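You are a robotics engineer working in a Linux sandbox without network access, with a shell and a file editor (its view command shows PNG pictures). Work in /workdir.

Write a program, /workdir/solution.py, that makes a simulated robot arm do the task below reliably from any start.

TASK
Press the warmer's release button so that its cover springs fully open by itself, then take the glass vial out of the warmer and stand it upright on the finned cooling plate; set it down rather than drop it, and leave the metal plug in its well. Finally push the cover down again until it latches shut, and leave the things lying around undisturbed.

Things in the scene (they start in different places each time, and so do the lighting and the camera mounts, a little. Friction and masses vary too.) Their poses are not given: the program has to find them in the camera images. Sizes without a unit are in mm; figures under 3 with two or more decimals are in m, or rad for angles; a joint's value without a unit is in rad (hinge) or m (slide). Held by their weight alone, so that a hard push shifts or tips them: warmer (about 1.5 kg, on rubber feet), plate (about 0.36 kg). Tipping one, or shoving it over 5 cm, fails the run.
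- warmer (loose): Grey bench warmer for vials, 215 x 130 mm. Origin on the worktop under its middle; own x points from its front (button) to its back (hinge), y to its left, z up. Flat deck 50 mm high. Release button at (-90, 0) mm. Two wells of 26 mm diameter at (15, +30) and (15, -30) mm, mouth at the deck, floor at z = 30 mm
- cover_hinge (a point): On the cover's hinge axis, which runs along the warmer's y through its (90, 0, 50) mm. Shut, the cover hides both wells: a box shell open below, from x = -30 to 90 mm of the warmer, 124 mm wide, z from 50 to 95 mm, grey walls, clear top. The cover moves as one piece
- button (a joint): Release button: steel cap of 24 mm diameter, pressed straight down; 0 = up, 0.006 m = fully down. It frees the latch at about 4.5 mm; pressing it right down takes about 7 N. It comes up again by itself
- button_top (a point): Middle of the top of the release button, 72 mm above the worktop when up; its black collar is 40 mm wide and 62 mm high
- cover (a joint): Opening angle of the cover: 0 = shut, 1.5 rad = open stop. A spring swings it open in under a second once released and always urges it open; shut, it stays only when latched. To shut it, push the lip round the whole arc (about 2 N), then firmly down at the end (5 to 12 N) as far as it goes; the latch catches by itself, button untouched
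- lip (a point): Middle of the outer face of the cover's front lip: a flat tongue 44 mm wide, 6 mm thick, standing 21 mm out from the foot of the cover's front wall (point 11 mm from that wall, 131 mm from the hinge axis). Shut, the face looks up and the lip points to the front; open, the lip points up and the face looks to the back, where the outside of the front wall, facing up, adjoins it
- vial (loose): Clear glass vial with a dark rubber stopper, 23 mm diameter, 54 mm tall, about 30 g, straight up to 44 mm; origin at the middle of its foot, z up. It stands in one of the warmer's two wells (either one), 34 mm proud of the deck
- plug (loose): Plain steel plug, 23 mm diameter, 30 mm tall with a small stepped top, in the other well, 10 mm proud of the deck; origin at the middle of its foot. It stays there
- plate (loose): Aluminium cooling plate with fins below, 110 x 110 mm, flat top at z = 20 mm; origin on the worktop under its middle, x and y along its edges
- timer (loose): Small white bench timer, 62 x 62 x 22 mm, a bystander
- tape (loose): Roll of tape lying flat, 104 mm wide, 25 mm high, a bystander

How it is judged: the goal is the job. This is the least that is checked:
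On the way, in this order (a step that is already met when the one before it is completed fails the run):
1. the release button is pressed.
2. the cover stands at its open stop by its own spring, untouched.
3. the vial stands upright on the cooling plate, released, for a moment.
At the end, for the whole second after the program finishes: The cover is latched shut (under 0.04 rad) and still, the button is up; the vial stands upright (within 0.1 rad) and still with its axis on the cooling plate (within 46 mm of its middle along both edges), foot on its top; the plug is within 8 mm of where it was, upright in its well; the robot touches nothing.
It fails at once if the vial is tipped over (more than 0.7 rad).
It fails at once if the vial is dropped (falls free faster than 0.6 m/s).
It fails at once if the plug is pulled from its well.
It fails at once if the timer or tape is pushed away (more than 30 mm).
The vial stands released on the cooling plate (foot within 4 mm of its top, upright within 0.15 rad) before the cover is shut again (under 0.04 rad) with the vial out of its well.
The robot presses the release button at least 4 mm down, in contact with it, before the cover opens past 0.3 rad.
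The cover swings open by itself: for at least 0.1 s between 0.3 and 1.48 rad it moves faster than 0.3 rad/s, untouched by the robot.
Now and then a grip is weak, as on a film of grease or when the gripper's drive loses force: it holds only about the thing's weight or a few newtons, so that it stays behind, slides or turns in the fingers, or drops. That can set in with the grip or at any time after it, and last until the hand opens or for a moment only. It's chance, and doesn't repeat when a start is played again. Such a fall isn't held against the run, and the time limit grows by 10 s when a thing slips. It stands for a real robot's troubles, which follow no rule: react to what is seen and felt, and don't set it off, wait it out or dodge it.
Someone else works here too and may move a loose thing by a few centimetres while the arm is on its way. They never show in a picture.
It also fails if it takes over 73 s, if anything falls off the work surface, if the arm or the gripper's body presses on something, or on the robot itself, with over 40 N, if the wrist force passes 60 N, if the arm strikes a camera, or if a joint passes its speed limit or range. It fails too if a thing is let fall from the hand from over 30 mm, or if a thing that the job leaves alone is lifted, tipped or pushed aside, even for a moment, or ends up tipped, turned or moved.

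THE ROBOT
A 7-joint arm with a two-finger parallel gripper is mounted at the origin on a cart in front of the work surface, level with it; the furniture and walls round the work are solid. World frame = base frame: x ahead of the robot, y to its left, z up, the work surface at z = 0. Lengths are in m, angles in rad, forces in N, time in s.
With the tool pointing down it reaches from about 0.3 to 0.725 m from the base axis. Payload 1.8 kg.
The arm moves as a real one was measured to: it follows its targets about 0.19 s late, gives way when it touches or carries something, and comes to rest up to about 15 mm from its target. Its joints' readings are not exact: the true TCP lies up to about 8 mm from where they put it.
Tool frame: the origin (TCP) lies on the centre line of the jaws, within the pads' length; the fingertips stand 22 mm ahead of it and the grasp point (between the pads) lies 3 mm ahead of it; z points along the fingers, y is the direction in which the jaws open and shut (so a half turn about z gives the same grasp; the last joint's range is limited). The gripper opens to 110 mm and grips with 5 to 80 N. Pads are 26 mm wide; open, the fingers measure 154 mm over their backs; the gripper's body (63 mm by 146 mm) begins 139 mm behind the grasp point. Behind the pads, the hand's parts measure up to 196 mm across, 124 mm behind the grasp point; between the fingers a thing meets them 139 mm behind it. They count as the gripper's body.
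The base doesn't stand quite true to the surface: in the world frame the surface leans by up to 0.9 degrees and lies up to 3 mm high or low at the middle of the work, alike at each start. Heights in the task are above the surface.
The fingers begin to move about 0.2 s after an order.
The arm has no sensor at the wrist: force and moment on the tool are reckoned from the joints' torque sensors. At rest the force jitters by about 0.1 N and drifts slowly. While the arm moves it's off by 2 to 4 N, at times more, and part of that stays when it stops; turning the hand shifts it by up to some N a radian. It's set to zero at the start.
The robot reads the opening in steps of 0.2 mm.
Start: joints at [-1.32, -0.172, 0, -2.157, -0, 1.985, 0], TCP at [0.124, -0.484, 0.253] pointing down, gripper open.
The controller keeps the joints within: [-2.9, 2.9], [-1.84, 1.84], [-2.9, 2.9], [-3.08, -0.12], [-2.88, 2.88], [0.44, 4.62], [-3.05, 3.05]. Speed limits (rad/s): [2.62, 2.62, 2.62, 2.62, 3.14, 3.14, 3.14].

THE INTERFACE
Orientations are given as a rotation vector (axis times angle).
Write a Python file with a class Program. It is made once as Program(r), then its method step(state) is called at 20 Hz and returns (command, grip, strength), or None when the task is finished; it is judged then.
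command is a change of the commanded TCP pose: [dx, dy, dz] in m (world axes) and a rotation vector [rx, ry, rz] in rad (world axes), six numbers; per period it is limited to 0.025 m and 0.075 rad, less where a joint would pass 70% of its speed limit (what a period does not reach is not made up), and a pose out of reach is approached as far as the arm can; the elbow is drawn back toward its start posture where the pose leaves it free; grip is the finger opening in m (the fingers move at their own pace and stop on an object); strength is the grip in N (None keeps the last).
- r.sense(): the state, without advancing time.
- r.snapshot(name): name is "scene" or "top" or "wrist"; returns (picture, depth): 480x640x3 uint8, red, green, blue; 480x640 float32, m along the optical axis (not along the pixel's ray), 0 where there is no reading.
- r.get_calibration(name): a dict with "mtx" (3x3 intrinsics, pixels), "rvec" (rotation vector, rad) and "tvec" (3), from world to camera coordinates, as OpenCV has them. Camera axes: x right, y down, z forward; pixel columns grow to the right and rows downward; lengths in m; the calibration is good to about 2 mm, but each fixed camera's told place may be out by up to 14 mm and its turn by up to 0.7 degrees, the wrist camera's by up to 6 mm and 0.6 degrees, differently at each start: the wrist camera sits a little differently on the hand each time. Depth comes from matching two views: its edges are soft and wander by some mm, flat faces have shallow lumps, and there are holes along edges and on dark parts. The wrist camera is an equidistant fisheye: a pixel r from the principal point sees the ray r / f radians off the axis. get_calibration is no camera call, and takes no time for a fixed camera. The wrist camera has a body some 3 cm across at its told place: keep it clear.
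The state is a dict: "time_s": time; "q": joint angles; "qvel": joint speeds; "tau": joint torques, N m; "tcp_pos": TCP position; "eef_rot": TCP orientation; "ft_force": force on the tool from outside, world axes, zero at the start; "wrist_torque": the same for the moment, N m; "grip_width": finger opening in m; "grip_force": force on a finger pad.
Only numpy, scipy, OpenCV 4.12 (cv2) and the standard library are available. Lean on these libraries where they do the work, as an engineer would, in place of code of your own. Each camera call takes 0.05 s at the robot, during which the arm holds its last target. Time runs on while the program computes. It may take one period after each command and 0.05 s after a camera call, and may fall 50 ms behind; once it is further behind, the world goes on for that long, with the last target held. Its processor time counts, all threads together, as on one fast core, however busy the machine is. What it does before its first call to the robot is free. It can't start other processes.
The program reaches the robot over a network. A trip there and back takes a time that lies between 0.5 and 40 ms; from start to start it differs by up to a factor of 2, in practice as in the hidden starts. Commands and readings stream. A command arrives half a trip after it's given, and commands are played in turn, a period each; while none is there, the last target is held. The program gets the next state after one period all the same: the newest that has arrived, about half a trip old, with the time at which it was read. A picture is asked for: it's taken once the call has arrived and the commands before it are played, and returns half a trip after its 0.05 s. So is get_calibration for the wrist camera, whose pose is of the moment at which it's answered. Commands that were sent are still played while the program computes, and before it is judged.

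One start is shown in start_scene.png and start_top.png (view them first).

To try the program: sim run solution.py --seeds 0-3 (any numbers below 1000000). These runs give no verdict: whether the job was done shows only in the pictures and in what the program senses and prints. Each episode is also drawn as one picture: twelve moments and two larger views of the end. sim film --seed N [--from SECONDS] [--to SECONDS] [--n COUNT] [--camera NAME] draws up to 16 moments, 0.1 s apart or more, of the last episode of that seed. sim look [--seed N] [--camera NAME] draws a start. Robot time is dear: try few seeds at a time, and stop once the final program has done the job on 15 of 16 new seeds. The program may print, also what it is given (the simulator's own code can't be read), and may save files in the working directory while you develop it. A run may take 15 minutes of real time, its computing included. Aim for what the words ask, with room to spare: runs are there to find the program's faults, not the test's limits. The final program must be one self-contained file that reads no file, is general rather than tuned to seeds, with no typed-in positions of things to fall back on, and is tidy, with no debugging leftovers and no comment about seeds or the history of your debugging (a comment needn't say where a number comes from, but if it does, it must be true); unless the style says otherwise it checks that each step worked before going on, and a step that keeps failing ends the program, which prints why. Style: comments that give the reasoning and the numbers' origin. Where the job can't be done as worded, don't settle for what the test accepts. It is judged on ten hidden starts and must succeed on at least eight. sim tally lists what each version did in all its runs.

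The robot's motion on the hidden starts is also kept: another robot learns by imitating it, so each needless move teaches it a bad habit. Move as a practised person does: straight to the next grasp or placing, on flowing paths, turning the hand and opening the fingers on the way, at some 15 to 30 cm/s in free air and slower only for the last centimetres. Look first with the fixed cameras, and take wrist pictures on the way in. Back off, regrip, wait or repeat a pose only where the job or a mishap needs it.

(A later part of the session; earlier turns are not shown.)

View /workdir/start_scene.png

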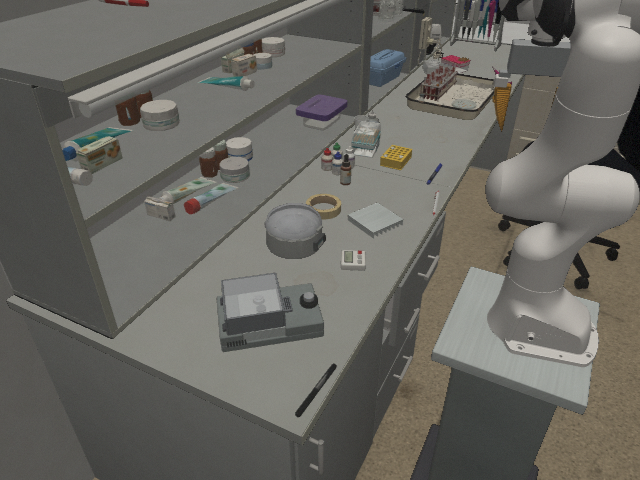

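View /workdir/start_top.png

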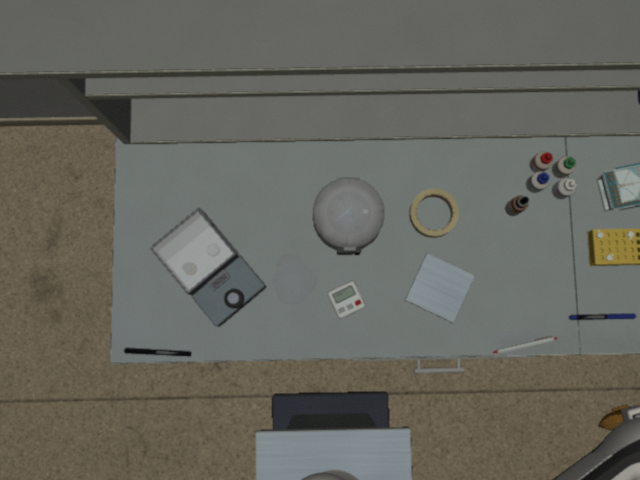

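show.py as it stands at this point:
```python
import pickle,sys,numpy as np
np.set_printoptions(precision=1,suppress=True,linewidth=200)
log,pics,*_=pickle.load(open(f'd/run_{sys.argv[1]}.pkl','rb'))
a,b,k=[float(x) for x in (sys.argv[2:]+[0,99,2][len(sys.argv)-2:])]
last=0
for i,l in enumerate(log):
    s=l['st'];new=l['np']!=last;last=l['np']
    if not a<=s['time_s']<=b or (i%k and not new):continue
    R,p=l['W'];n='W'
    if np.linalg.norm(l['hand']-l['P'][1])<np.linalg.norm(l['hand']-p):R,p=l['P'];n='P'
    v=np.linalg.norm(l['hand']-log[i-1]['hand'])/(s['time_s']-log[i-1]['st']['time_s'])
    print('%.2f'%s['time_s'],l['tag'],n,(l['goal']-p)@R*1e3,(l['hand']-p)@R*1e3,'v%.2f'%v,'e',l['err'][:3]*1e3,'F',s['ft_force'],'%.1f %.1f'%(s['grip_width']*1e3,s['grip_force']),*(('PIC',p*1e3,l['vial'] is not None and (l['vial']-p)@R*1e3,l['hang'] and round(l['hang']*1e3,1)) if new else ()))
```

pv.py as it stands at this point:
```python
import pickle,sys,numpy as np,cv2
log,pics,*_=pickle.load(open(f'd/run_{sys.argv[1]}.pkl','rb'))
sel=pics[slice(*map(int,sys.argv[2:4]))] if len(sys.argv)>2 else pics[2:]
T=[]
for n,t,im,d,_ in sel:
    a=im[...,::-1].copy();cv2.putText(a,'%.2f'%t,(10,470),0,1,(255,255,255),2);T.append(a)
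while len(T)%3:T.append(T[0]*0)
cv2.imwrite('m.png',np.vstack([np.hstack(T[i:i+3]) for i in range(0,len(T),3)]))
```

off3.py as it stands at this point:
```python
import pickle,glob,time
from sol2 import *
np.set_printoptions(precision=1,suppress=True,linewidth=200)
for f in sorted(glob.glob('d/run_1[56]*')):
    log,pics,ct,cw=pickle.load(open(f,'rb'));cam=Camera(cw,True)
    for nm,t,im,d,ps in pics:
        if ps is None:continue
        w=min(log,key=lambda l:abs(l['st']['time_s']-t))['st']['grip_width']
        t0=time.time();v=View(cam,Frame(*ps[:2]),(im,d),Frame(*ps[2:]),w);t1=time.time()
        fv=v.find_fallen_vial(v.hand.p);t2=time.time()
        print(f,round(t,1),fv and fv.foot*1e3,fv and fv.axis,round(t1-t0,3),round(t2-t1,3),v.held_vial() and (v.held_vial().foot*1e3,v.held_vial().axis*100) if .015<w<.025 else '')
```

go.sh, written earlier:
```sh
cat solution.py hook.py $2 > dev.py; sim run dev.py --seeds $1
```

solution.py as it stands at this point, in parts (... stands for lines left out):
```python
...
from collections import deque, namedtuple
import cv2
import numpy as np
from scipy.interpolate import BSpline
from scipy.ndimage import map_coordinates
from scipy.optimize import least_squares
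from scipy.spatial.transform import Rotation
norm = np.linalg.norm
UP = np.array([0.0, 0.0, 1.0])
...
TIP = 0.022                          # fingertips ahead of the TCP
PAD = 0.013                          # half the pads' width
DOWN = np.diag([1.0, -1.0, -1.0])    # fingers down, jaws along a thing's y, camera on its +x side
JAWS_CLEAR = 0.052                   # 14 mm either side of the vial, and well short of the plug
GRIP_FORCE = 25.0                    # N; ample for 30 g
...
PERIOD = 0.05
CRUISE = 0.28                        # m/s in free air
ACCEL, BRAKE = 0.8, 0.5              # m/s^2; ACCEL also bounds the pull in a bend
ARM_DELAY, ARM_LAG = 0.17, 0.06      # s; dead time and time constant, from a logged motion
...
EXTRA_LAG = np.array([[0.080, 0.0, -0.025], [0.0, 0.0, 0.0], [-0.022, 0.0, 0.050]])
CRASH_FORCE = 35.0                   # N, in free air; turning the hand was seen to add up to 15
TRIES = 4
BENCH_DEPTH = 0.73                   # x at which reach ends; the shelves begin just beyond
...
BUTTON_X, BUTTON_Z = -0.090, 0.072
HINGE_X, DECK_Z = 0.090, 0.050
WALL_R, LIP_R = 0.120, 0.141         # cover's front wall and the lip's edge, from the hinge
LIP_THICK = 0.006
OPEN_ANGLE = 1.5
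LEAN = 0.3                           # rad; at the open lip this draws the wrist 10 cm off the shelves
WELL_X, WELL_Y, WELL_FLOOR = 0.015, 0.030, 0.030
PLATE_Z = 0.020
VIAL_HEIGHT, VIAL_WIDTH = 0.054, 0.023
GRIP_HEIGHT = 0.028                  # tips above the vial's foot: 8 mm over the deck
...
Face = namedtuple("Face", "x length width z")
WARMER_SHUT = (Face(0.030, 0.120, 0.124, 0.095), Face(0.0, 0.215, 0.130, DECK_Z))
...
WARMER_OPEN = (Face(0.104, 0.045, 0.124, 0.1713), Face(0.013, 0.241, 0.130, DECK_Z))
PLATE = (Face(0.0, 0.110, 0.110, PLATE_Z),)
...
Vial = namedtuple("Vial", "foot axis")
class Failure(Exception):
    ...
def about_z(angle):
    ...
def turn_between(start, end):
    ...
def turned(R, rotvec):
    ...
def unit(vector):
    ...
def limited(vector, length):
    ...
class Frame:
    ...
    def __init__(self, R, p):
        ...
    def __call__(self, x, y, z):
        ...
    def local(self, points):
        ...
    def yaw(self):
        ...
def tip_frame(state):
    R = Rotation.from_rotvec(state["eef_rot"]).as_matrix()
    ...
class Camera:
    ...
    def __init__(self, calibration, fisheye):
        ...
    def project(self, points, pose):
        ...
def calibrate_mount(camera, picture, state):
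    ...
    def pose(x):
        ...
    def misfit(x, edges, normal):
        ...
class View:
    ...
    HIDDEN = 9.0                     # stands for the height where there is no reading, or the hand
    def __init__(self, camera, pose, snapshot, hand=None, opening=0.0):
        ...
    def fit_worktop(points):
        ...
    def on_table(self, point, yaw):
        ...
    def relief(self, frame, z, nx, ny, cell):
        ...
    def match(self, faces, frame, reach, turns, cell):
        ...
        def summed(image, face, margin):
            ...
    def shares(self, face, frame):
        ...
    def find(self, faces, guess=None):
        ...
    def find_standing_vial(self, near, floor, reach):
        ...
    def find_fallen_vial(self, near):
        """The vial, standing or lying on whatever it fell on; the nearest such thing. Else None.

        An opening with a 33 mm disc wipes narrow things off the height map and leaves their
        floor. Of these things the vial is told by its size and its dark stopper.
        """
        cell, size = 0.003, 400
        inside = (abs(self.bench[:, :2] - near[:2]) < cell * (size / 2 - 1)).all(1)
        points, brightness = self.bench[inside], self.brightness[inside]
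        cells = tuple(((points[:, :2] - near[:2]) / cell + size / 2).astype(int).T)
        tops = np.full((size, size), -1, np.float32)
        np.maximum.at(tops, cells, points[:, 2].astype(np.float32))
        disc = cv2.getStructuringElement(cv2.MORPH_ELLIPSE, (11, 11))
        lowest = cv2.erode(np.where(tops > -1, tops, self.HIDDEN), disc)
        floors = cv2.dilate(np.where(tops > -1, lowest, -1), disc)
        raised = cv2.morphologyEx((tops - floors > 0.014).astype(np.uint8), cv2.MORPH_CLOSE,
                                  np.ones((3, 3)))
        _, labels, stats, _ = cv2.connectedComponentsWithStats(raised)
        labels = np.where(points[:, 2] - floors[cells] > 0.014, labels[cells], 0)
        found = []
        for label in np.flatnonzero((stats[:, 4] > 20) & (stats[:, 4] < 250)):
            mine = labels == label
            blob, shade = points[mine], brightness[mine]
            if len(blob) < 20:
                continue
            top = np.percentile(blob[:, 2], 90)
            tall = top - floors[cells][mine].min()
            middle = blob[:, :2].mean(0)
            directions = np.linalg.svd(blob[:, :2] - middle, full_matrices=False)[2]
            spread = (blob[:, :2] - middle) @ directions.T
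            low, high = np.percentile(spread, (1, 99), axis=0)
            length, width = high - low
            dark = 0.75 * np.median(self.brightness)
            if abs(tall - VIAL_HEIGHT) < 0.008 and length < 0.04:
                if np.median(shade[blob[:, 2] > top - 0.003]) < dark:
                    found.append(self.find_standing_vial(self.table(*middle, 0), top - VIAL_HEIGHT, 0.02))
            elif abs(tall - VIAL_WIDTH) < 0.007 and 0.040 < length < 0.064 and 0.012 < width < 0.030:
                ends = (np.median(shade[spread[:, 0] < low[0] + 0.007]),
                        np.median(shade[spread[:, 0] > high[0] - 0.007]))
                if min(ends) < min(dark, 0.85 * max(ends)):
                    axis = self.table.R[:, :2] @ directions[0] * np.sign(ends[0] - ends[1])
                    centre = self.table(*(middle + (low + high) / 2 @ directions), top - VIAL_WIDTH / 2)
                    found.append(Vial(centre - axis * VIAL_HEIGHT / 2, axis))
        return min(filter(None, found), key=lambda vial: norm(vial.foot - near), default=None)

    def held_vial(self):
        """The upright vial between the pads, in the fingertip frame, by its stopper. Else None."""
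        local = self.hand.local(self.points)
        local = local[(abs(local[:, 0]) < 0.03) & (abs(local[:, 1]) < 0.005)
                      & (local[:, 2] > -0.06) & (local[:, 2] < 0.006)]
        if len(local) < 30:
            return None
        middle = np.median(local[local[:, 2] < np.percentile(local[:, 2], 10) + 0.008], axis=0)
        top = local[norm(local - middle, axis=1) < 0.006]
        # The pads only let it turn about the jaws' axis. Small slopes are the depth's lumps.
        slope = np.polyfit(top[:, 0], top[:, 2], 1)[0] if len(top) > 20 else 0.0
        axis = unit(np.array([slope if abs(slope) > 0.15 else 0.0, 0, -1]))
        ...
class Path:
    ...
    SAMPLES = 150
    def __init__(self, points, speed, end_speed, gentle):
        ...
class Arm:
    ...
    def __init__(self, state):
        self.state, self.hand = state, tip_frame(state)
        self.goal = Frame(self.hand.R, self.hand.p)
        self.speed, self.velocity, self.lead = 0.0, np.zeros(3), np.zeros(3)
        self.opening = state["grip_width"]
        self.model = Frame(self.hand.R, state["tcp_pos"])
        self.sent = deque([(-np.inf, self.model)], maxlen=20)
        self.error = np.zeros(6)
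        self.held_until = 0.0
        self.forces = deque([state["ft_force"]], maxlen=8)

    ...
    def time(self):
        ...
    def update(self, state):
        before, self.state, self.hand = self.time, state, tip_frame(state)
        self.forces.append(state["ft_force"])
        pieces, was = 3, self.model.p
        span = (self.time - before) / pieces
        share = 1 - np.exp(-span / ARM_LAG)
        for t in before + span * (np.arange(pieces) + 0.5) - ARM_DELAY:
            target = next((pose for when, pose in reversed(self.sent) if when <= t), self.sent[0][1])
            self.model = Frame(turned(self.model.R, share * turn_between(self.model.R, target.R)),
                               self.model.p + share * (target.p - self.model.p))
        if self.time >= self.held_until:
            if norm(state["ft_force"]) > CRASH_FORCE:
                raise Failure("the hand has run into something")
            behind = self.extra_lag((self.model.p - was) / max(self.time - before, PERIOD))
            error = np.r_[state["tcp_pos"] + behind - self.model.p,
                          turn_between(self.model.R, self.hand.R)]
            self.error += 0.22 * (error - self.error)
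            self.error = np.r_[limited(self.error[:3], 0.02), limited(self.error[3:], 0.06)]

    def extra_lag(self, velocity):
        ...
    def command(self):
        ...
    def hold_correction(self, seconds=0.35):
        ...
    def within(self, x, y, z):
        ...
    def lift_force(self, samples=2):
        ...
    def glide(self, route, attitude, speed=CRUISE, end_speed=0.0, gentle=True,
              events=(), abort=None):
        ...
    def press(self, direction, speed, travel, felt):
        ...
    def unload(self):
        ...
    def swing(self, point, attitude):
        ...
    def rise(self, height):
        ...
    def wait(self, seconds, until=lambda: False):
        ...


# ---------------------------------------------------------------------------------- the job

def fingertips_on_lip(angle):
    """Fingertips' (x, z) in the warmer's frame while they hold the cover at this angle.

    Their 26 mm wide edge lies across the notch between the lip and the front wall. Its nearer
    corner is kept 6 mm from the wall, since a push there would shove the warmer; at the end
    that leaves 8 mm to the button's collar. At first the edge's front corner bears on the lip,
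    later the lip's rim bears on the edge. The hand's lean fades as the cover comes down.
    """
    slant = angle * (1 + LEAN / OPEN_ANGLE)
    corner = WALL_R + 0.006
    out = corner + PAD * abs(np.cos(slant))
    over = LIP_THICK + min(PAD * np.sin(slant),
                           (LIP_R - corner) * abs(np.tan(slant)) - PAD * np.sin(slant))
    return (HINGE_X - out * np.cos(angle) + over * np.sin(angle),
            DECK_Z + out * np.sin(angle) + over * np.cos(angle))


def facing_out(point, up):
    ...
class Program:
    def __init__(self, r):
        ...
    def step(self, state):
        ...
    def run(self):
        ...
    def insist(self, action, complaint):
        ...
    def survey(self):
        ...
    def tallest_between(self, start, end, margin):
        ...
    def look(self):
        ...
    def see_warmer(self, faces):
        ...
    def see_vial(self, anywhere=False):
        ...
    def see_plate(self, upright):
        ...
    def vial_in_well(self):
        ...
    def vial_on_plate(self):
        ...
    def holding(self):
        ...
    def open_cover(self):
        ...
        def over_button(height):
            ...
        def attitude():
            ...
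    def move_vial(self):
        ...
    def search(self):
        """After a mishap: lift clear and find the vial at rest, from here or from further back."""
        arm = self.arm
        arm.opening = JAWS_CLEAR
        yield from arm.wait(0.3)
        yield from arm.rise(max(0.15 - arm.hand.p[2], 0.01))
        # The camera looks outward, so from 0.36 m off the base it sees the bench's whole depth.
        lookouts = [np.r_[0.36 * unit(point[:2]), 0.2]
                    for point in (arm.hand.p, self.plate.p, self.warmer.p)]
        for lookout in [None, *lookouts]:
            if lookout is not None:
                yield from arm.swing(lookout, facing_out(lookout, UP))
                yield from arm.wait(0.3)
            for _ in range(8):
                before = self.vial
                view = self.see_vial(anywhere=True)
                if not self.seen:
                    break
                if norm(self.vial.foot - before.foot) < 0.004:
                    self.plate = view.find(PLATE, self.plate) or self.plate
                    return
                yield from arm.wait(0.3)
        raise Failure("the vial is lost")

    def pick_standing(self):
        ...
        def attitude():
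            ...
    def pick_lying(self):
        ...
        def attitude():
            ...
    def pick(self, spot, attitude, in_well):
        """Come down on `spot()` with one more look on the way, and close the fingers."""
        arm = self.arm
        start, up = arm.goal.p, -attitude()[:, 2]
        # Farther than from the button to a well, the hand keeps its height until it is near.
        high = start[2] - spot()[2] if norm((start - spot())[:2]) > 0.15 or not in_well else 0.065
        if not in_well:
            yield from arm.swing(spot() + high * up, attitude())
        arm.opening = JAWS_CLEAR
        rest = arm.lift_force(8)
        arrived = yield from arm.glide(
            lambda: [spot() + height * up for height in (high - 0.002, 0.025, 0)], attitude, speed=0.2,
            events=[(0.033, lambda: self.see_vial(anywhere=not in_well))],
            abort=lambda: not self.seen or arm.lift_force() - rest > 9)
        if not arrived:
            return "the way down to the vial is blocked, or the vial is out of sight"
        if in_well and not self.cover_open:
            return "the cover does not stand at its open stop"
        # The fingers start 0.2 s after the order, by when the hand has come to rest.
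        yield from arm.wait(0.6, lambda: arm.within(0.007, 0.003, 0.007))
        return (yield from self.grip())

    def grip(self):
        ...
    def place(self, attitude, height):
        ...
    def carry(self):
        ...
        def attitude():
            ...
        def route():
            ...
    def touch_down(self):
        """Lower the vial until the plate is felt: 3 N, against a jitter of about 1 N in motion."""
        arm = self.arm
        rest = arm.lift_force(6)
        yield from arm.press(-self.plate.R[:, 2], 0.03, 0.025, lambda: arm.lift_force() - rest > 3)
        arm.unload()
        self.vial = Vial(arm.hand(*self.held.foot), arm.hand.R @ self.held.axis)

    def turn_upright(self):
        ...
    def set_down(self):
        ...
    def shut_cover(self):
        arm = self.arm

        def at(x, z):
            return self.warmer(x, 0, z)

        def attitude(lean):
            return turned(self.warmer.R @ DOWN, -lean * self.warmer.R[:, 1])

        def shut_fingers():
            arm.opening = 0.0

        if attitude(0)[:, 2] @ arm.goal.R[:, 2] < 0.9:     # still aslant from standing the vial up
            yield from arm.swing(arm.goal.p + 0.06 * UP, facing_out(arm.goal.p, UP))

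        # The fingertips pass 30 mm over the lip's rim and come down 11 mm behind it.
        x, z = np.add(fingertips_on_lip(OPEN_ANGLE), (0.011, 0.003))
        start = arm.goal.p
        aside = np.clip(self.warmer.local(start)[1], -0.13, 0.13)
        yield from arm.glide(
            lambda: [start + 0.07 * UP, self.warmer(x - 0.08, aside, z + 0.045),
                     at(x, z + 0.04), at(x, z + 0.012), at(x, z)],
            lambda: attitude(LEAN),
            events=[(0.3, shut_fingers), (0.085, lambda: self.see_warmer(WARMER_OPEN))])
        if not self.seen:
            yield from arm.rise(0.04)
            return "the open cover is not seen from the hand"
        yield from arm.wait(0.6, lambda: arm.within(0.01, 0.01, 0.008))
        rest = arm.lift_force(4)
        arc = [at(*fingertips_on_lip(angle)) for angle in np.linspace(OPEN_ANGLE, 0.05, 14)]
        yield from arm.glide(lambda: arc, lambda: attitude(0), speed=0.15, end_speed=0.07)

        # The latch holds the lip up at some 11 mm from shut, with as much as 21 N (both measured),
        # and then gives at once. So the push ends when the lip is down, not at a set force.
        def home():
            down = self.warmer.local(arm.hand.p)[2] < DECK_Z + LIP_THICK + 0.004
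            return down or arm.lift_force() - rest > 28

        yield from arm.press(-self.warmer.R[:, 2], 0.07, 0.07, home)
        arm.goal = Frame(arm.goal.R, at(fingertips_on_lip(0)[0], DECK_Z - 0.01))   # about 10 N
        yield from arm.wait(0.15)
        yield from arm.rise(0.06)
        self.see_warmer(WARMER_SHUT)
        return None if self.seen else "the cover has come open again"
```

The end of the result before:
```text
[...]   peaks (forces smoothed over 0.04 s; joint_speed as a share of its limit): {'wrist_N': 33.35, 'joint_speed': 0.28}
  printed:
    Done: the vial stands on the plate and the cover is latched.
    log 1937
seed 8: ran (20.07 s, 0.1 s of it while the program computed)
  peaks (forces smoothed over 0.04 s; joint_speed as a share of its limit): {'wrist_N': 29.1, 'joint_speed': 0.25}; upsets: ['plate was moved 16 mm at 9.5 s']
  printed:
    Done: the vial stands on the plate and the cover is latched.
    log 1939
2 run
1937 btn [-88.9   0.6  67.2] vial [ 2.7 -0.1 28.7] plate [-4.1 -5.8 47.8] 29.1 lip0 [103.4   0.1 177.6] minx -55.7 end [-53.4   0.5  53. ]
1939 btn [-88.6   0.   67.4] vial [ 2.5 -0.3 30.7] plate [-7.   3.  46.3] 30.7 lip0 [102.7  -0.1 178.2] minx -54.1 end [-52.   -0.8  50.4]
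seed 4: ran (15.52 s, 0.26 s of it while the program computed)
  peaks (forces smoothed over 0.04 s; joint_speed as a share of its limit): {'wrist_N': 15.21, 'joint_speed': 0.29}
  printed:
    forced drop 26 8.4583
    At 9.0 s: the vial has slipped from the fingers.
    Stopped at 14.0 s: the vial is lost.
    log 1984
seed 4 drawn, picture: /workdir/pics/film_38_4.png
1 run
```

```bash
cd /workdir; python3 show.py 1937 13 99 2 | cut -c1-150; python3 show.py 1937 9.5 12 2 | cut -c1-200; python3 pv.py 1984 6 20
```

View /workdir/m.png

View /workdir/pics/film_38_4.png

```text
13.00 shut_cover/glide P [218.2 -57.  202.8] [149.8 -37.9 188.4] v0.27 e [ 6.6 -1.4 -3.3] F [-3.4 -5.3 -1.8] 51.9 0.0
13.10 shut_cover/glide P [245.2 -63.1 206.9] [175.8 -41.5 193.1] v0.27 e [ 5.9 -1.6 -4.4] F [-2.8 -5.3 -2.1] 51.9 0.0
13.20 shut_cover/glide P [272.4 -68.9 210.8] [201.7 -45.9 199.4] v0.27 e [ 4.7 -2.  -4.7] F [-1.3 -4.4 -1. ] 51.9 0.0
13.30 shut_cover/glide P [306.4 -75.7 215.5] [227.8 -51.6 206.4] v0.28 e [ 3.5 -2.5 -4.2] F [-2.1 -4.8 -0.2] 51.9 0.0
13.40 shut_cover/glide W [ -18.8 -165.   217.4] [ -90.  -219.1  211.5] v0.28 e [ 2.6 -3.  -3.3] F [-3.9 -5.3  0.4] 51.9 0.0
13.50 shut_cover/glide W [   1.3 -145.8  220.2] [ -66.4 -200.1  216.3] v0.32 e [ 2.4 -3.4 -2.5] F [-3.5 -6.8 -0.7] 51.9 0.0
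13.60 shut_cover/glide W [  20.9 -125.9  222.6] [ -40.1 -177.4  219.9] v0.35 e [ 2.5 -4.5 -2.1] F [-2.7 -4.6 -0.8] 47.2 0.0
13.70 shut_cover/glide W [  39.8 -105.3  224.5] [ -15.8 -154.1  221.8] v0.33 e [ 1.6 -4.2 -1.9] F [-2.2 -3.9 -1.8] 13.9 0.0
13.80 shut_cover/glide W [ 57.5 -83.7 225.6] [   5.9 -132.1  222.7] v0.30 e [ 0.8 -3.1 -2.1] F [-2.2 -5.9 -1.2] 1.6 0.0
13.90 shut_cover/glide W [ 73.2 -60.6 225.3] [  26.2 -110.8  223.6] v0.29 e [ 0.2 -2.1 -2.5] F [-2.7 -7.5 -0.5] 0.4 0.0
14.00 shut_cover/glide W [ 85.9 -40.  223.8] [ 45.2 -89.4 224.5] v0.29 e [-0.5 -1.1 -2.9] F [-1.9 -5.6  0.1] 0.4 0.0
14.10 shut_cover/glide W [101.7 -13.6 221.4] [ 63.6 -63.7 226.2] v0.27 e [-1.3 -0.5 -3.2] F [-3.2 -4.9 -0.8] 0.4 0.0 PIC [512.9 276.1   1.2] [-291.7 -
14.27 shut_cover/glide W [107.6  -4.4 216.9] [ 86.2 -29.9 224.1] v0.23 e [-1.7  0.6 -3.8] F [-1.6 -5.1 -0.8] 0.4 0.0
14.37 shut_cover/glide W [110.6   0.3 211.3] [ 94.9 -15.2 221.3] v0.16 e [-3.3 -0.4 -3.8] F [-2.5 -5.8 -0.7] 0.4 0.0
14.47 shut_cover/glide W [110.6   0.3 203.3] [101.4  -5.8 217.5] v0.11 e [-5.1 -0.2 -3.9] F [-2.2 -7.5  0.2] 0.4 0.0
14.57 shut_cover/glide W [110.6   0.2 196.6] [106.    0.6 212.5] v0.09 e [-5.9 -0.  -4.4] F [-3.5 -5.2 -1.2] 0.4 0.0
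14.67 shut_cover/glide W [110.5   0.1 191.4] [109.1   3.2 206.2] v0.07 e [-6.4  0.5 -4.7] F [-4.1 -6.7 -1.3] 0.4 0.0
14.77 shut_cover/glide W [110.5   0.  187.3] [111.7   2.  200.1] v0.07 e [-6.3  1.1 -4.4] F [-3.9 -7.5  2. ] 0.4 0.0
14.87 shut_cover/glide W [110.5   0.  184.2] [113.7  -0.6 194.9] v0.06 e [-5.4  1.1 -3.9] F [-2.4 -5.9  1. ] 0.4 0.0
14.97 shut_cover/glide W [110.5   0.  183. ] [114.9  -2.5 190.8] v0.04 e [-4.1  1.  -3.4] F [-3.6 -6.2  0.5] 0.4 0.0
15.07 shut_cover/glide W [104.7   0.  181.5] [115.1  -3.  187.4] v0.03 e [-3.   0.8 -2.9] F [-3.1 -6.9 -0.9] 0.4 0.0
15.17 shut_cover/glide W [ 91.4  -0.  179.1] [114.2  -2.  184.8] v0.03 e [-2.4  0.7 -2.4] F [-2.4 -6.3 -0.6] 0.4 0.0
15.27 shut_cover/glide W [ 76.5   0.  177.3] [111.1  -0.6 181.5] v0.06 e [-2.9  0.5 -2.2] F [-1.6 -5.1 -1.2] 0.4 0.0
15.37 shut_cover/glide W [ 61.6  -0.  175.7] [103.4   0.1 177.6] v0.10 e [-3.2  0.6 -2.5] F [-0.3 -5.5  0.2] 0.4 1.0
15.47 shut_cover/glide W [ 46.8   0.  173.1] [ 94.3  -0.1 177.4] v0.09 e [-1.   1.9 -2.6] F [-1.6 -3.9 -0.5] 0.4 0.8
15.57 shut_cover/glide W [ 32.5   0.  168.7] [ 81.3  -0.9 176.6] v0.14 e [ 1.9  3.5 -2.4] F [ 0.6 -4.6 -3.3] 0.4 0.8
15.67 shut_cover/glide W [ 18.8  -0.  162.7] [ 65.6  -2.2 174.7] v0.16 e [ 4.   4.2 -2.2] F [-0.2 -5.  -0.8] 0.4 0.9
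15.77 shut_cover/glide W [  6.    0.  154.8] [ 49.   -3.8 171.5] v0.17 e [ 5.6  4.2 -2.1] F [-0.2 -4.2  0.3] 0.4 0.9
15.87 shut_cover/glide W [ -5.7   0.  145.4] [ 32.7  -4.9 166.4] v0.17 e [ 7.4  4.  -2. ] F [ 0.2 -5.3  1.6] 0.4 0.9
15.97 shut_cover/glide W [-16.2   0.  134.8] [ 17.7  -5.2 159.1] v0.17 e [ 9.   3.6 -2. ] F [ 1.4 -6.1  1.7] 0.4 0.9
16.07 shut_cover/glide W [-25.6   0.  123.1] [  4.2  -5.  149.8] v0.16 e [10.3  3.2 -2.3] F [-0.2 -4.6  1. ] 0.4 0.9
16.17 shut_cover/glide W [-33.5  -0.  110.4] [ -8.   -4.5 138.9] v0.16 e [11.3  2.8 -2.8] F [ 2.1 -5.6 -0.8] 0.4 0.9
16.27 shut_cover/glide W [-39.9  -0.   96.8] [-20.4  -3.9 127.8] v0.17 e [11.9  2.1 -3.2] F [-0.8 -5.   1.8] 0.4 0.7
16.37 shut_cover/glide W [-44.4   0.   83.7] [-32.5  -3.1 117.1] v0.16 e [11.6  1.2 -3.1] F [-0.1 -5.5  0.5] 0.4 0.7
16.47 shut_cover/glide W [-46.7  -0.   73.2] [-42.8  -2.2 106.2] v0.15 e [10.6  0.1 -2.4] F [ 1.7 -6.3  2.4] 0.4 0.7
16.57 shut_cover/glide W [-48.2  -0.   64.9] [-50.4  -1.1  94.9] v0.13 e [ 9.3 -0.9 -1.3] F [-0.6 -3.7  2.3] 0.4 0.8
16.67 shut_cover/press W [-48.5  -0.   59.6] [-53.9  -0.4  83.8] v0.11 e [ 8.1 -1.7  0. ] F [-0.7 -4.9  1.5] 0.4 0.9
16.77 shut_cover/press W [-48.5  -0.   52.6] [-55.6  -0.3  73.5] v0.10 e [ 8.1 -1.7  0. ] F [-2.2 -9.8 10.2] 0.4 4.7
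16.87 shut_cover/press W [-48.5  -0.   45.6] [-55.7  -0.3  69.2] v0.02 e [ 8.1 -1.7  0. ] F [-5.9 -7.8 15.7] 0.4 7.0
16.97 shut_cover/press W [-48.5  -0.   38.6] [-55.6  -0.2  69. ] v0.00 e [ 8.1 -1.7  0. ] F [-5.4 -8.1 15.4] 0.4 6.5
17.07 shut_cover/press W [-48.5  -0.   31.6] [-55.6  -0.2  67.7] v0.02 e [ 8.1 -1.7  0. ] F [-7.1 -8.8 14.6] 0.4 6.8
17.17 shut_cover/press W [-48.5  -0.   24.6] [-54.6  -0.   63.7] v0.05 e [ 8.1 -1.7  0. ] F [-0.1 -4.1  3.8] 0.4 0.0
17.27 shut_cover/wait W [-49.   0.  40.] [-53.4   0.5  53. ] v0.10 e [ 8.1 -1.7  0. ] F [ -9.3 -11.2  39.5] 0.4 22.7
17.37 shut_cover/rise/glide W [-48.7  -0.3  57.5] [-53.1   0.4  55.6] v0.04 e [ 8.1 -1.7  0. ] F [-7.7 -9.3 17.9] 0.4 9.0
17.47 shut_cover/rise/glide W [-48.6  -0.5  67.5] [-53.1   0.4  57. ] v0.00 e [ 8.1 -1.7  0. ] F [-6.  -9.  11.1] 0.4 6.3
17.57 shut_cover/rise/glide W [-48.3  -0.9  85. ] [-53.3   0.2  58.8] v0.03 e [ 8.1 -1.7  0. ] F [-2.6 -7.3  3.6] 0.4 2.5
17.67 shut_cover/rise/glide W [-48.1  -1.2  99.8] [-53.6   0.2  63.1] v0.05 e [ 8.1 -1.7  0. ] F [-1.4 -5.5 -1.4] 0.4 0.0
17.77 shut_cover/rise/glide W [-48.   -1.4 109.6] [-54.5  -0.2  71.8] v0.10 e [ 8.1 -1.7  0. ] F [-1.1 -6.2 -2.9] 0.4 0.0
17.87 shut_cover/rise/glide W [-47.9  -1.5 114.4] [-53.8  -0.9  85.9] v0.15 e [ 6.  -2.9 -2.1] F [-0.6 -6.1 -1.2] 0.4 0.0
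17.97 shut_cover/rise/glide W [-47.9  -1.5 115.5] [-51.8  -1.6 100.5] v0.14 e [ 5.9 -3.1 -3.6] F [-1.1 -5.8 -1.1] 0.4 0.0
18.07 shut_cover/rise/wait W [-47.9  -1.5 115.5] [-49.3  -2.  111.1] v0.10 e [ 6.8 -2.8 -3.7] F [-0.2 -7.  -0.3] 0.4 0.0
18.17 shut_cover/rise/wait W [-47.9  -1.5 115.5] [-47.9  -1.9 115.9] v0.03 e [ 7.1 -2.7 -3.4] F [-2.3 -5.9  0.5] 0.4 0.0
18.27  W [-47.8  -8.3 114.2] [-48.1  -8.4 115. ] v0.01 e [ 6.9 -2.8 -3.3] F [-1.6 -6.  -0.3] 0.4 0.0 PIC [509.3 281.9   2.4] [-287.8 -394.2   19.6] 29
9.50 move_vial/carry/glide P [ 59.9   2.3 128.4] [133.7  10.4 135.5] v0.27 e [ 4.9 -3.  -3.6] F [-0.6 -3.3 -1.5] 20.1 25.0
9.60 move_vial/carry/glide P [ 23.6   5.4 118. ] [105.1  15.4 131.4] v0.26 e [ 4.9 -1.8 -3.2] F [-1.  -3.8 -0. ] 20.1 25.0 PIC [ 466.9 -198.     4.8] [515.7  16.2  35.2] 29.1
9.77 move_vial/carry/glide P [  8.7   0.9 113.1] [ 60.9  17.1 126.9] v0.26 e [ 4.5 -0.6 -3. ] F [-2.  -5.   1.1] 20.1 25.0
9.87 move_vial/carry/glide P [ -0.1  -1.4 106.8] [ 40.   17.4 122.5] v0.20 e [ 3.   3.  -2.4] F [-3.4 -3.6 -0.4] 20.1 25.0
9.97 move_vial/carry/glide P [-1.5 -2.2 97.5] [ 22.6  14.2 117.9] v0.18 e [ 0.9  3.8 -2.1] F [-2.3 -3.5 -0.6] 20.1 25.0
10.07 move_vial/carry/glide P [-1.4 -2.5 85.5] [  8.9   9.8 112.1] v0.15 e [-0.3  4.2 -2.1] F [-1.7 -3.5  0.8] 20.1 25.0
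10.17 move_vial/carry/glide P [-1.2 -2.5 76.2] [  0.3   5.5 103.6] v0.13 e [-1.3  4.1 -2.2] F [-1.5 -3.3  1.1] 20.1 25.0
10.27 move_vial/carry/glide P [ 0.8 -3.9 65.4] [-0.7  0.8 91.4] v0.13 e [-2.   3.2 -2.4] F [-1.1 -3.  -0.1] 20.1 25.0 PIC [ 464.3 -200.5    5.2] [518.7   8.9  35. ] 29.1
10.43 move_vial/carry/glide P [-0.1 -3.  60.6] [-1.8 -0.2 72.3] v0.10 e [-3.3  2.4 -3.4] F [-2.4 -1.2 -1.3] 20.1 25.0
10.53 move_vial/carry/glide P [-0.5 -2.6 56.8] [-2.  -0.2 65. ] v0.06 e [-4.4  2.  -3.3] F [-0.6 -1.9 -0.3] 20.1 25.0
10.63 move_vial/carry/glide P [-0.8 -2.3 55.1] [-2.5 -0.8 60.7] v0.04 e [-5.1  1.6 -3.3] F [-1.4 -2.8  0.3] 20.1 25.0
10.73 move_vial/set_down/touch_down/press P [-0.8 -2.3 52.1] [-3.2 -1.8 58.4] v0.02 e [-5.2  1.4 -3.3] F [-0.9 -3.8  1.4] 20.1 25.0
10.83 move_vial/set_down/touch_down/press P [-0.8 -2.3 49.1] [-3.8 -2.7 57. ] v0.02 e [-5.2  1.4 -3.3] F [-1.9 -1.5  2.1] 20.1 25.0
10.93 move_vial/set_down/touch_down/press P [-0.8 -2.3 46.1] [-4.2 -3.5 55.8] v0.02 e [-5.2  1.4 -3.3] F [-1.9 -2.8  0.9] 20.1 25.0
11.03 move_vial/set_down/touch_down/press P [-0.8 -2.3 43.1] [-4.3 -4.1 54. ] v0.02 e [-5.2  1.4 -3.3] F [-1.4 -2.9  1. ] 20.1 25.0
11.13 move_vial/set_down/touch_down/press P [-0.8 -2.3 40.1] [-4.1 -4.7 51.5] v0.03 e [-5.2  1.4 -3.3] F [-2.  -2.8 -0.3] 20.1 25.0
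11.23 move_vial/set_down/touch_down/press P [-0.8 -2.3 37.1] [-4.  -5.1 48.5] v0.03 e [-5.2  1.4 -3.3] F [-0.3 -3.1  0.4] 20.1 25.0
11.33 move_vial/set_down/wait P [-0.9 -2.6 48. ] [-4.3 -6.6 47.9] v0.02 e [-5.2  1.4 -3.3] F [-1.  -2.5  4.1] 20.1 25.0
11.43 move_vial/set_down/wait P [-0.9 -2.6 48. ] [-4.4 -7.5 47.9] v0.01 e [-5.2  1.4 -3.3] F [-2.  -1.8  4.8] 20.1 25.0
11.53 move_vial/set_down/wait P [-0.9 -2.6 48. ] [-4.4 -7.7 47.9] v0.00 e [-5.2  1.4 -3.3] F [-1.4 -1.7  2.4] 20.1 25.0
11.63 move_vial/set_down/glide P [-0.9 -2.6 50. ] [-4.4 -7.7 47.9] v0.00 e [-5.2  1.4 -3.3] F [-1.2 -0.9  0.2] 39.6 0.0
11.73 move_vial/set_down/glide P [-1.1 -2.8 60. ] [-4.2 -7.7 47.9] v0.00 e [-5.2  1.4 -3.3] F [-1.5 -2.3  1.1] 50.5 0.0
11.83 move_vial/set_down/glide P [-1.3 -3.1 78. ] [-4.  -7.9 48.1] v0.01 e [-3.5  0.1 -3.2] F [-3.1 -2.1 -0.8] 51.7 0.0
11.93 move_vial/set_down/glide P [-1.5 -3.4 98. ] [-3.5 -8.6 51.6] v0.05 e [-2.8 -0.3 -3.3] F [-1.1 -3.1 -3.1] 51.9 0.0
11.98 shut_cover/glide P [ -0.7  -3.8 107.4] [-2.8 -8.2 56.1] v0.09 e [-2.9 -0.2 -3.7] F [-1.4 -2.8 -2.1] 51.9 0.0 PIC [ 464.3 -200.5    5.2] [-3.7 -5.3 18.3] 29.1
```

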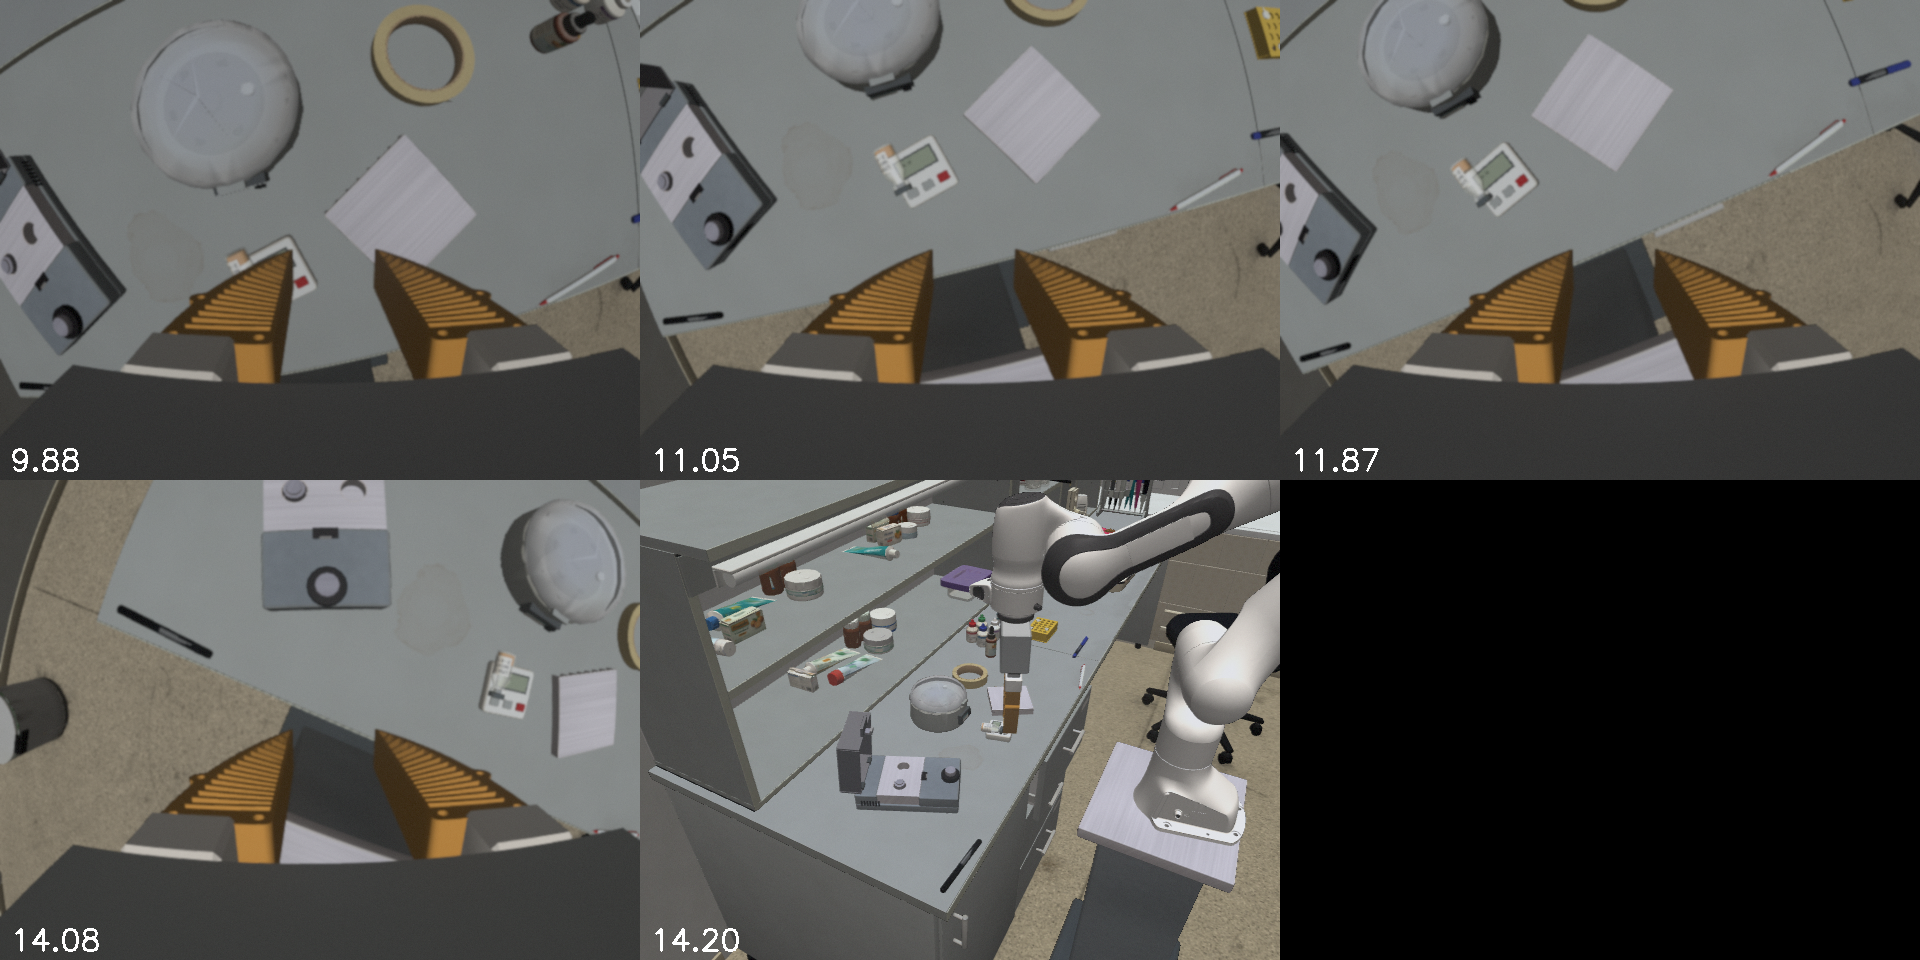

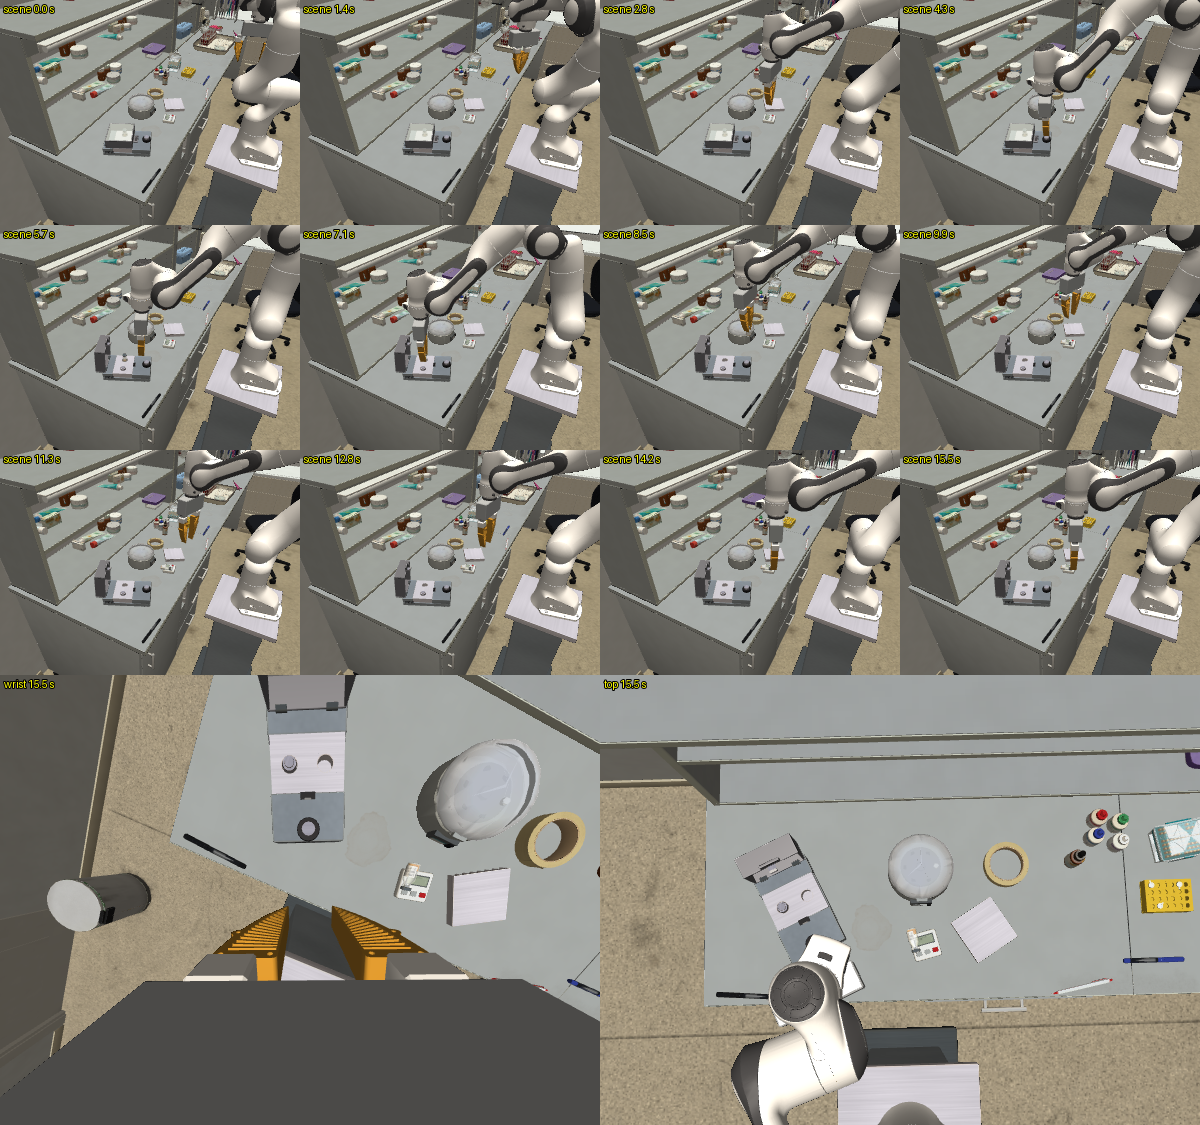

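```bash
cd /workdir; python3 - <<'E'
s=open('solution.py').read()
def rep(a,b):
    global s
    assert s.count(a)==1,a
    s=s.replace(a,b)
def between(a,b,new):
    global s
    i=s.index(a);j=s.index(b,i) if b else len(s)
    s=s[:i]+new+s[j:]
between("        found = []\n","        return min(filter",'''        dark = 0.75 * np.median(self.brightness)
        found = []
        for label in np.flatnonzero((stats[:, 4] > 20) & (stats[:, 4] < 250)):
            mine = labels == label
            if mine.sum() < 30:
                continue
            top = np.percentile(points[mine, 2], 90)
            tall = top - floors[cells][mine].min()
            mine &= points[:, 2] > top - 0.009
            ridge, shade = points[mine, :2], brightness[mine]
            middle = ridge.mean(0)
            directions = np.linalg.svd(ridge - middle, full_matrices=False)[2]
            spread = (ridge - middle) @ directions.T
            low, high = np.percentile(spread, (1, 99), axis=0)
            length, width = high - low
            if length < 0.03 and abs(tall - VIAL_HEIGHT) < 0.008 and np.median(shade) < dark:
                found.append(self.find_standing_vial(self.table(*middle, 0), top - VIAL_HEIGHT, 0.02))
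            elif 0.044 < length < 0.062 and 0.014 < width < 0.027:
                ends = (np.median(shade[spread[:, 0] < low[0] + 0.006]),
                        np.median(shade[spread[:, 0] > high[0] - 0.006]))
                if min(ends) < min(dark, 0.8 * max(ends)):
                    axis = self.table.R[:, :2] @ directions[0] * np.sign(ends[0] - ends[1])
                    centre = self.table(*(middle + (low + high) / 2 @ directions), top - VIAL_WIDTH / 2)
                    found.append(Vial(centre - axis * VIAL_HEIGHT / 2, axis))
''')
rep("""        # The camera looks outward, so from 0.36 m off the base it sees the bench's whole depth.
        lookouts = [np.r_[0.36 * unit""","""        # From 0.42 m off the base and 0.2 m up, the camera sees about the bench's whole depth.
        lookouts = [np.r_[0.42 * unit""")
rep("""Its nearer
    corner is kept 6 mm from the wall, since a push there would shove the warmer; at the end
    that leaves 8 mm to the button's collar. At first the edge's front corner bears on the lip,
    later the lip's rim bears on the edge. The hand's lean fades as the cover comes down.
""","""Its nearer
    corner is kept off the wall, since a push there would shove the warmer: by 9 mm at first, by
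    4 mm at the end, where the arm was measured to swing some 5 mm wide, toward the button's
    collar. At first the edge's front corner bears on the lip, later the lip's rim bears on the
    edge. The hand's lean fades as the cover comes down.
""")
rep("corner = WALL_R + 0.006","corner = WALL_R + 0.004 + 0.005 * angle / OPEN_ANGLE")
rep("(0.011, 0.003))","(0.011, 0.001))")
rep('''"""Lower the vial until the plate is felt: 3 N, against a jitter of about 1 N in motion."""
        arm = self.arm
        rest = arm.lift_force(6)
        yield from arm.press(-self.plate.R[:, 2], 0.03, 0.025, lambda: arm.lift_force() - rest > 3)
''','''"""Lower the vial until the plate is felt.

        In motion the force reading wanders by up to 3 N, so a small force only counts once the
        hand has stalled too. A vial that slides in the pads gives neither: then the travel ends it.
        """
        arm = self.arm
        rest = arm.lift_force(6)
        yield from arm.press(-self.plate.R[:, 2], 0.035, 0.028,
                             lambda: arm.lift_force() - rest > (2.5 if arm.sinking < 0.01 else 6))
''')
rep("""        before, self.state, self.hand = self.time, state, tip_frame(state)
""","""        before, height = self.time, self.hand.p[2]
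        self.state, self.hand = state, tip_frame(state)
        self.sinking = (height - self.hand.p[2]) / max(self.time - before, PERIOD)
""")
rep("""        self.opening = state["grip_width"]
""","""        self.sinking = 0.0
        self.opening = state["grip_width"]
""")
between("        # Farther than from the button","        if not in_well:","        high = max(start[2] - spot()[2], 0.065)     # open tips pass 39 mm over a standing vial\n")
rep("(high - 0.002, 0.025, 0)","(high, 0.025, 0)")
open('solution.py','w').write(s)
E
cat > off3.py <<'E'
import pickle,glob,time,sys
from solution import *
np.set_printoptions(precision=2,suppress=True,linewidth=200)
for f in sorted(glob.glob(sys.argv[1])):
    log,pics,ct,cw=pickle.load(open(f,'rb'));cam=Camera(cw,True)
    for nm,t,im,d,ps in pics:
        if ps is None:continue
        w=min(log,key=lambda l:abs(l['st']['time_s']-t))['st']['grip_width']
        v=View(cam,Frame(*ps[:2]),(im,d),Frame(*ps[2:]),w)
        fv=v.find_fallen_vial(v.hand.p)
        if fv:print(f,round(t,1),fv.foot*1e3,fv.axis)
E
python3 off3.py 'd/run_1[3-9]*'; bash go.sh 4 drop.py;  sed -i 's/^AT=.*/AT=16/' drop.py; bash go.sh 7 drop.py
```

```text
d/run_1337.pkl 11.6 [ 417.9  -232.51   26.58] [-0.01  0.01  1.  ]
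d/run_1337.pkl 13.3 [ 423.14 -232.14   27.68] [-0.02  0.01  1.  ]
d/run_1339.pkl 3.1 [ 575.83 -292.39   25.58] [-0.57  0.82 -0.02]
d/run_1339.pkl 13.2 [ 458.11 -299.41   25.1 ] [-0.01  0.02  1.  ]
d/run_1340.pkl 11.8 [ 468.4  -287.84   25.87] [-0.01  0.02  1.  ]
d/run_1340.pkl 13.6 [ 477.88 -285.29   25.51] [-0.02  0.01  1.  ]
d/run_1344.pkl 11.5 [ 432.33 -204.35   24.62] [-0.01  0.01  1.  ]
d/run_1582.pkl 9.7 [ 567.1  -563.37   35.5 ] [-0.98  0.17 -0.02]
d/run_1582.pkl 11.5 [ 455.75 -187.7    24.82] [-0.01  0.02  1.  ]
d/run_1583.pkl 11.9 [ 439.47 -266.64   24.94] [-0.01  0.02  1.  ]
d/run_1585.pkl 11.3 [ 466.38 -213.59   24.14] [-0.01  0.02  1.  ]
d/run_1585.pkl 13.3 [ 621.83 -383.5    11.94] [-0.02  0.01  1.  ]
d/run_1587.pkl 11.8 [ 465.89 -202.65   23.65] [-0.02  0.02  1.  ]
d/run_1618.pkl 11.2 [ 439.31 -198.07   22.91] [-0.02  0.02  1.  ]
d/run_1937.pkl 9.7 [435.22 176.97  37.34] [0.92 0.4  0.01]
d/run_1937.pkl 10.3 [426.7  176.54  37.32] [0.97 0.25 0.01]
d/run_1937.pkl 12.1 [ 468.96 -204.43   23.61] [-0.02  0.01  1.  ]
d/run_1939.pkl 12.2 [ 438.34 -205.14   24.8 ] [-0.01  0.02  1.  ]
d/run_1984.pkl 9.9 [614.34 225.49   5.59] [-0.01  0.02  1.  ]
d/run_1984.pkl 11.1 [458.32 -18.47  36.86] [-0.97 -0.24 -0.01]
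d/run_1984.pkl 11.9 [455.96 -19.04  35.62] [-0.97 -0.23 -0.01]
d/run_1984.pkl 14.1 [464.67 -11.85  39.19] [-0.97 -0.24 -0.02]
seed 4: ran (57.98 s, 0.6 s of it while the program computed)
  peaks (forces smoothed over 0.04 s; joint_speed as a share of its limit): {'wrist_N': 21.13, 'joint_speed': 0.66}
  printed:
    At 7.7 s: the vial has slipped from the fingers.
    forced drop 26 11.2167
    At 11.8 s: the vial has slipped from the fingers.
    At 28.7 s: the vial has slipped from the fingers.
    Done: the vial stands on the plate and the cover is latched.
    log 2066
seed 4 drawn, picture: /workdir/pics/film_39_4.png
1 run
seed 7: ran (36.57 s, 0.26 s of it while the program computed)
  peaks (forces smoothed over 0.04 s; joint_speed as a share of its limit): {'wrist_N': 31.9, 'joint_speed': 0.56}
  printed:
    forced drop 16 7.975
    At 8.5 s: the vial has slipped from the fingers.
    Done: the vial stands on the plate and the cover is latched.
    log 2100
seed 7 drawn, picture: /workdir/pics/film_40_7.png
1 run
```

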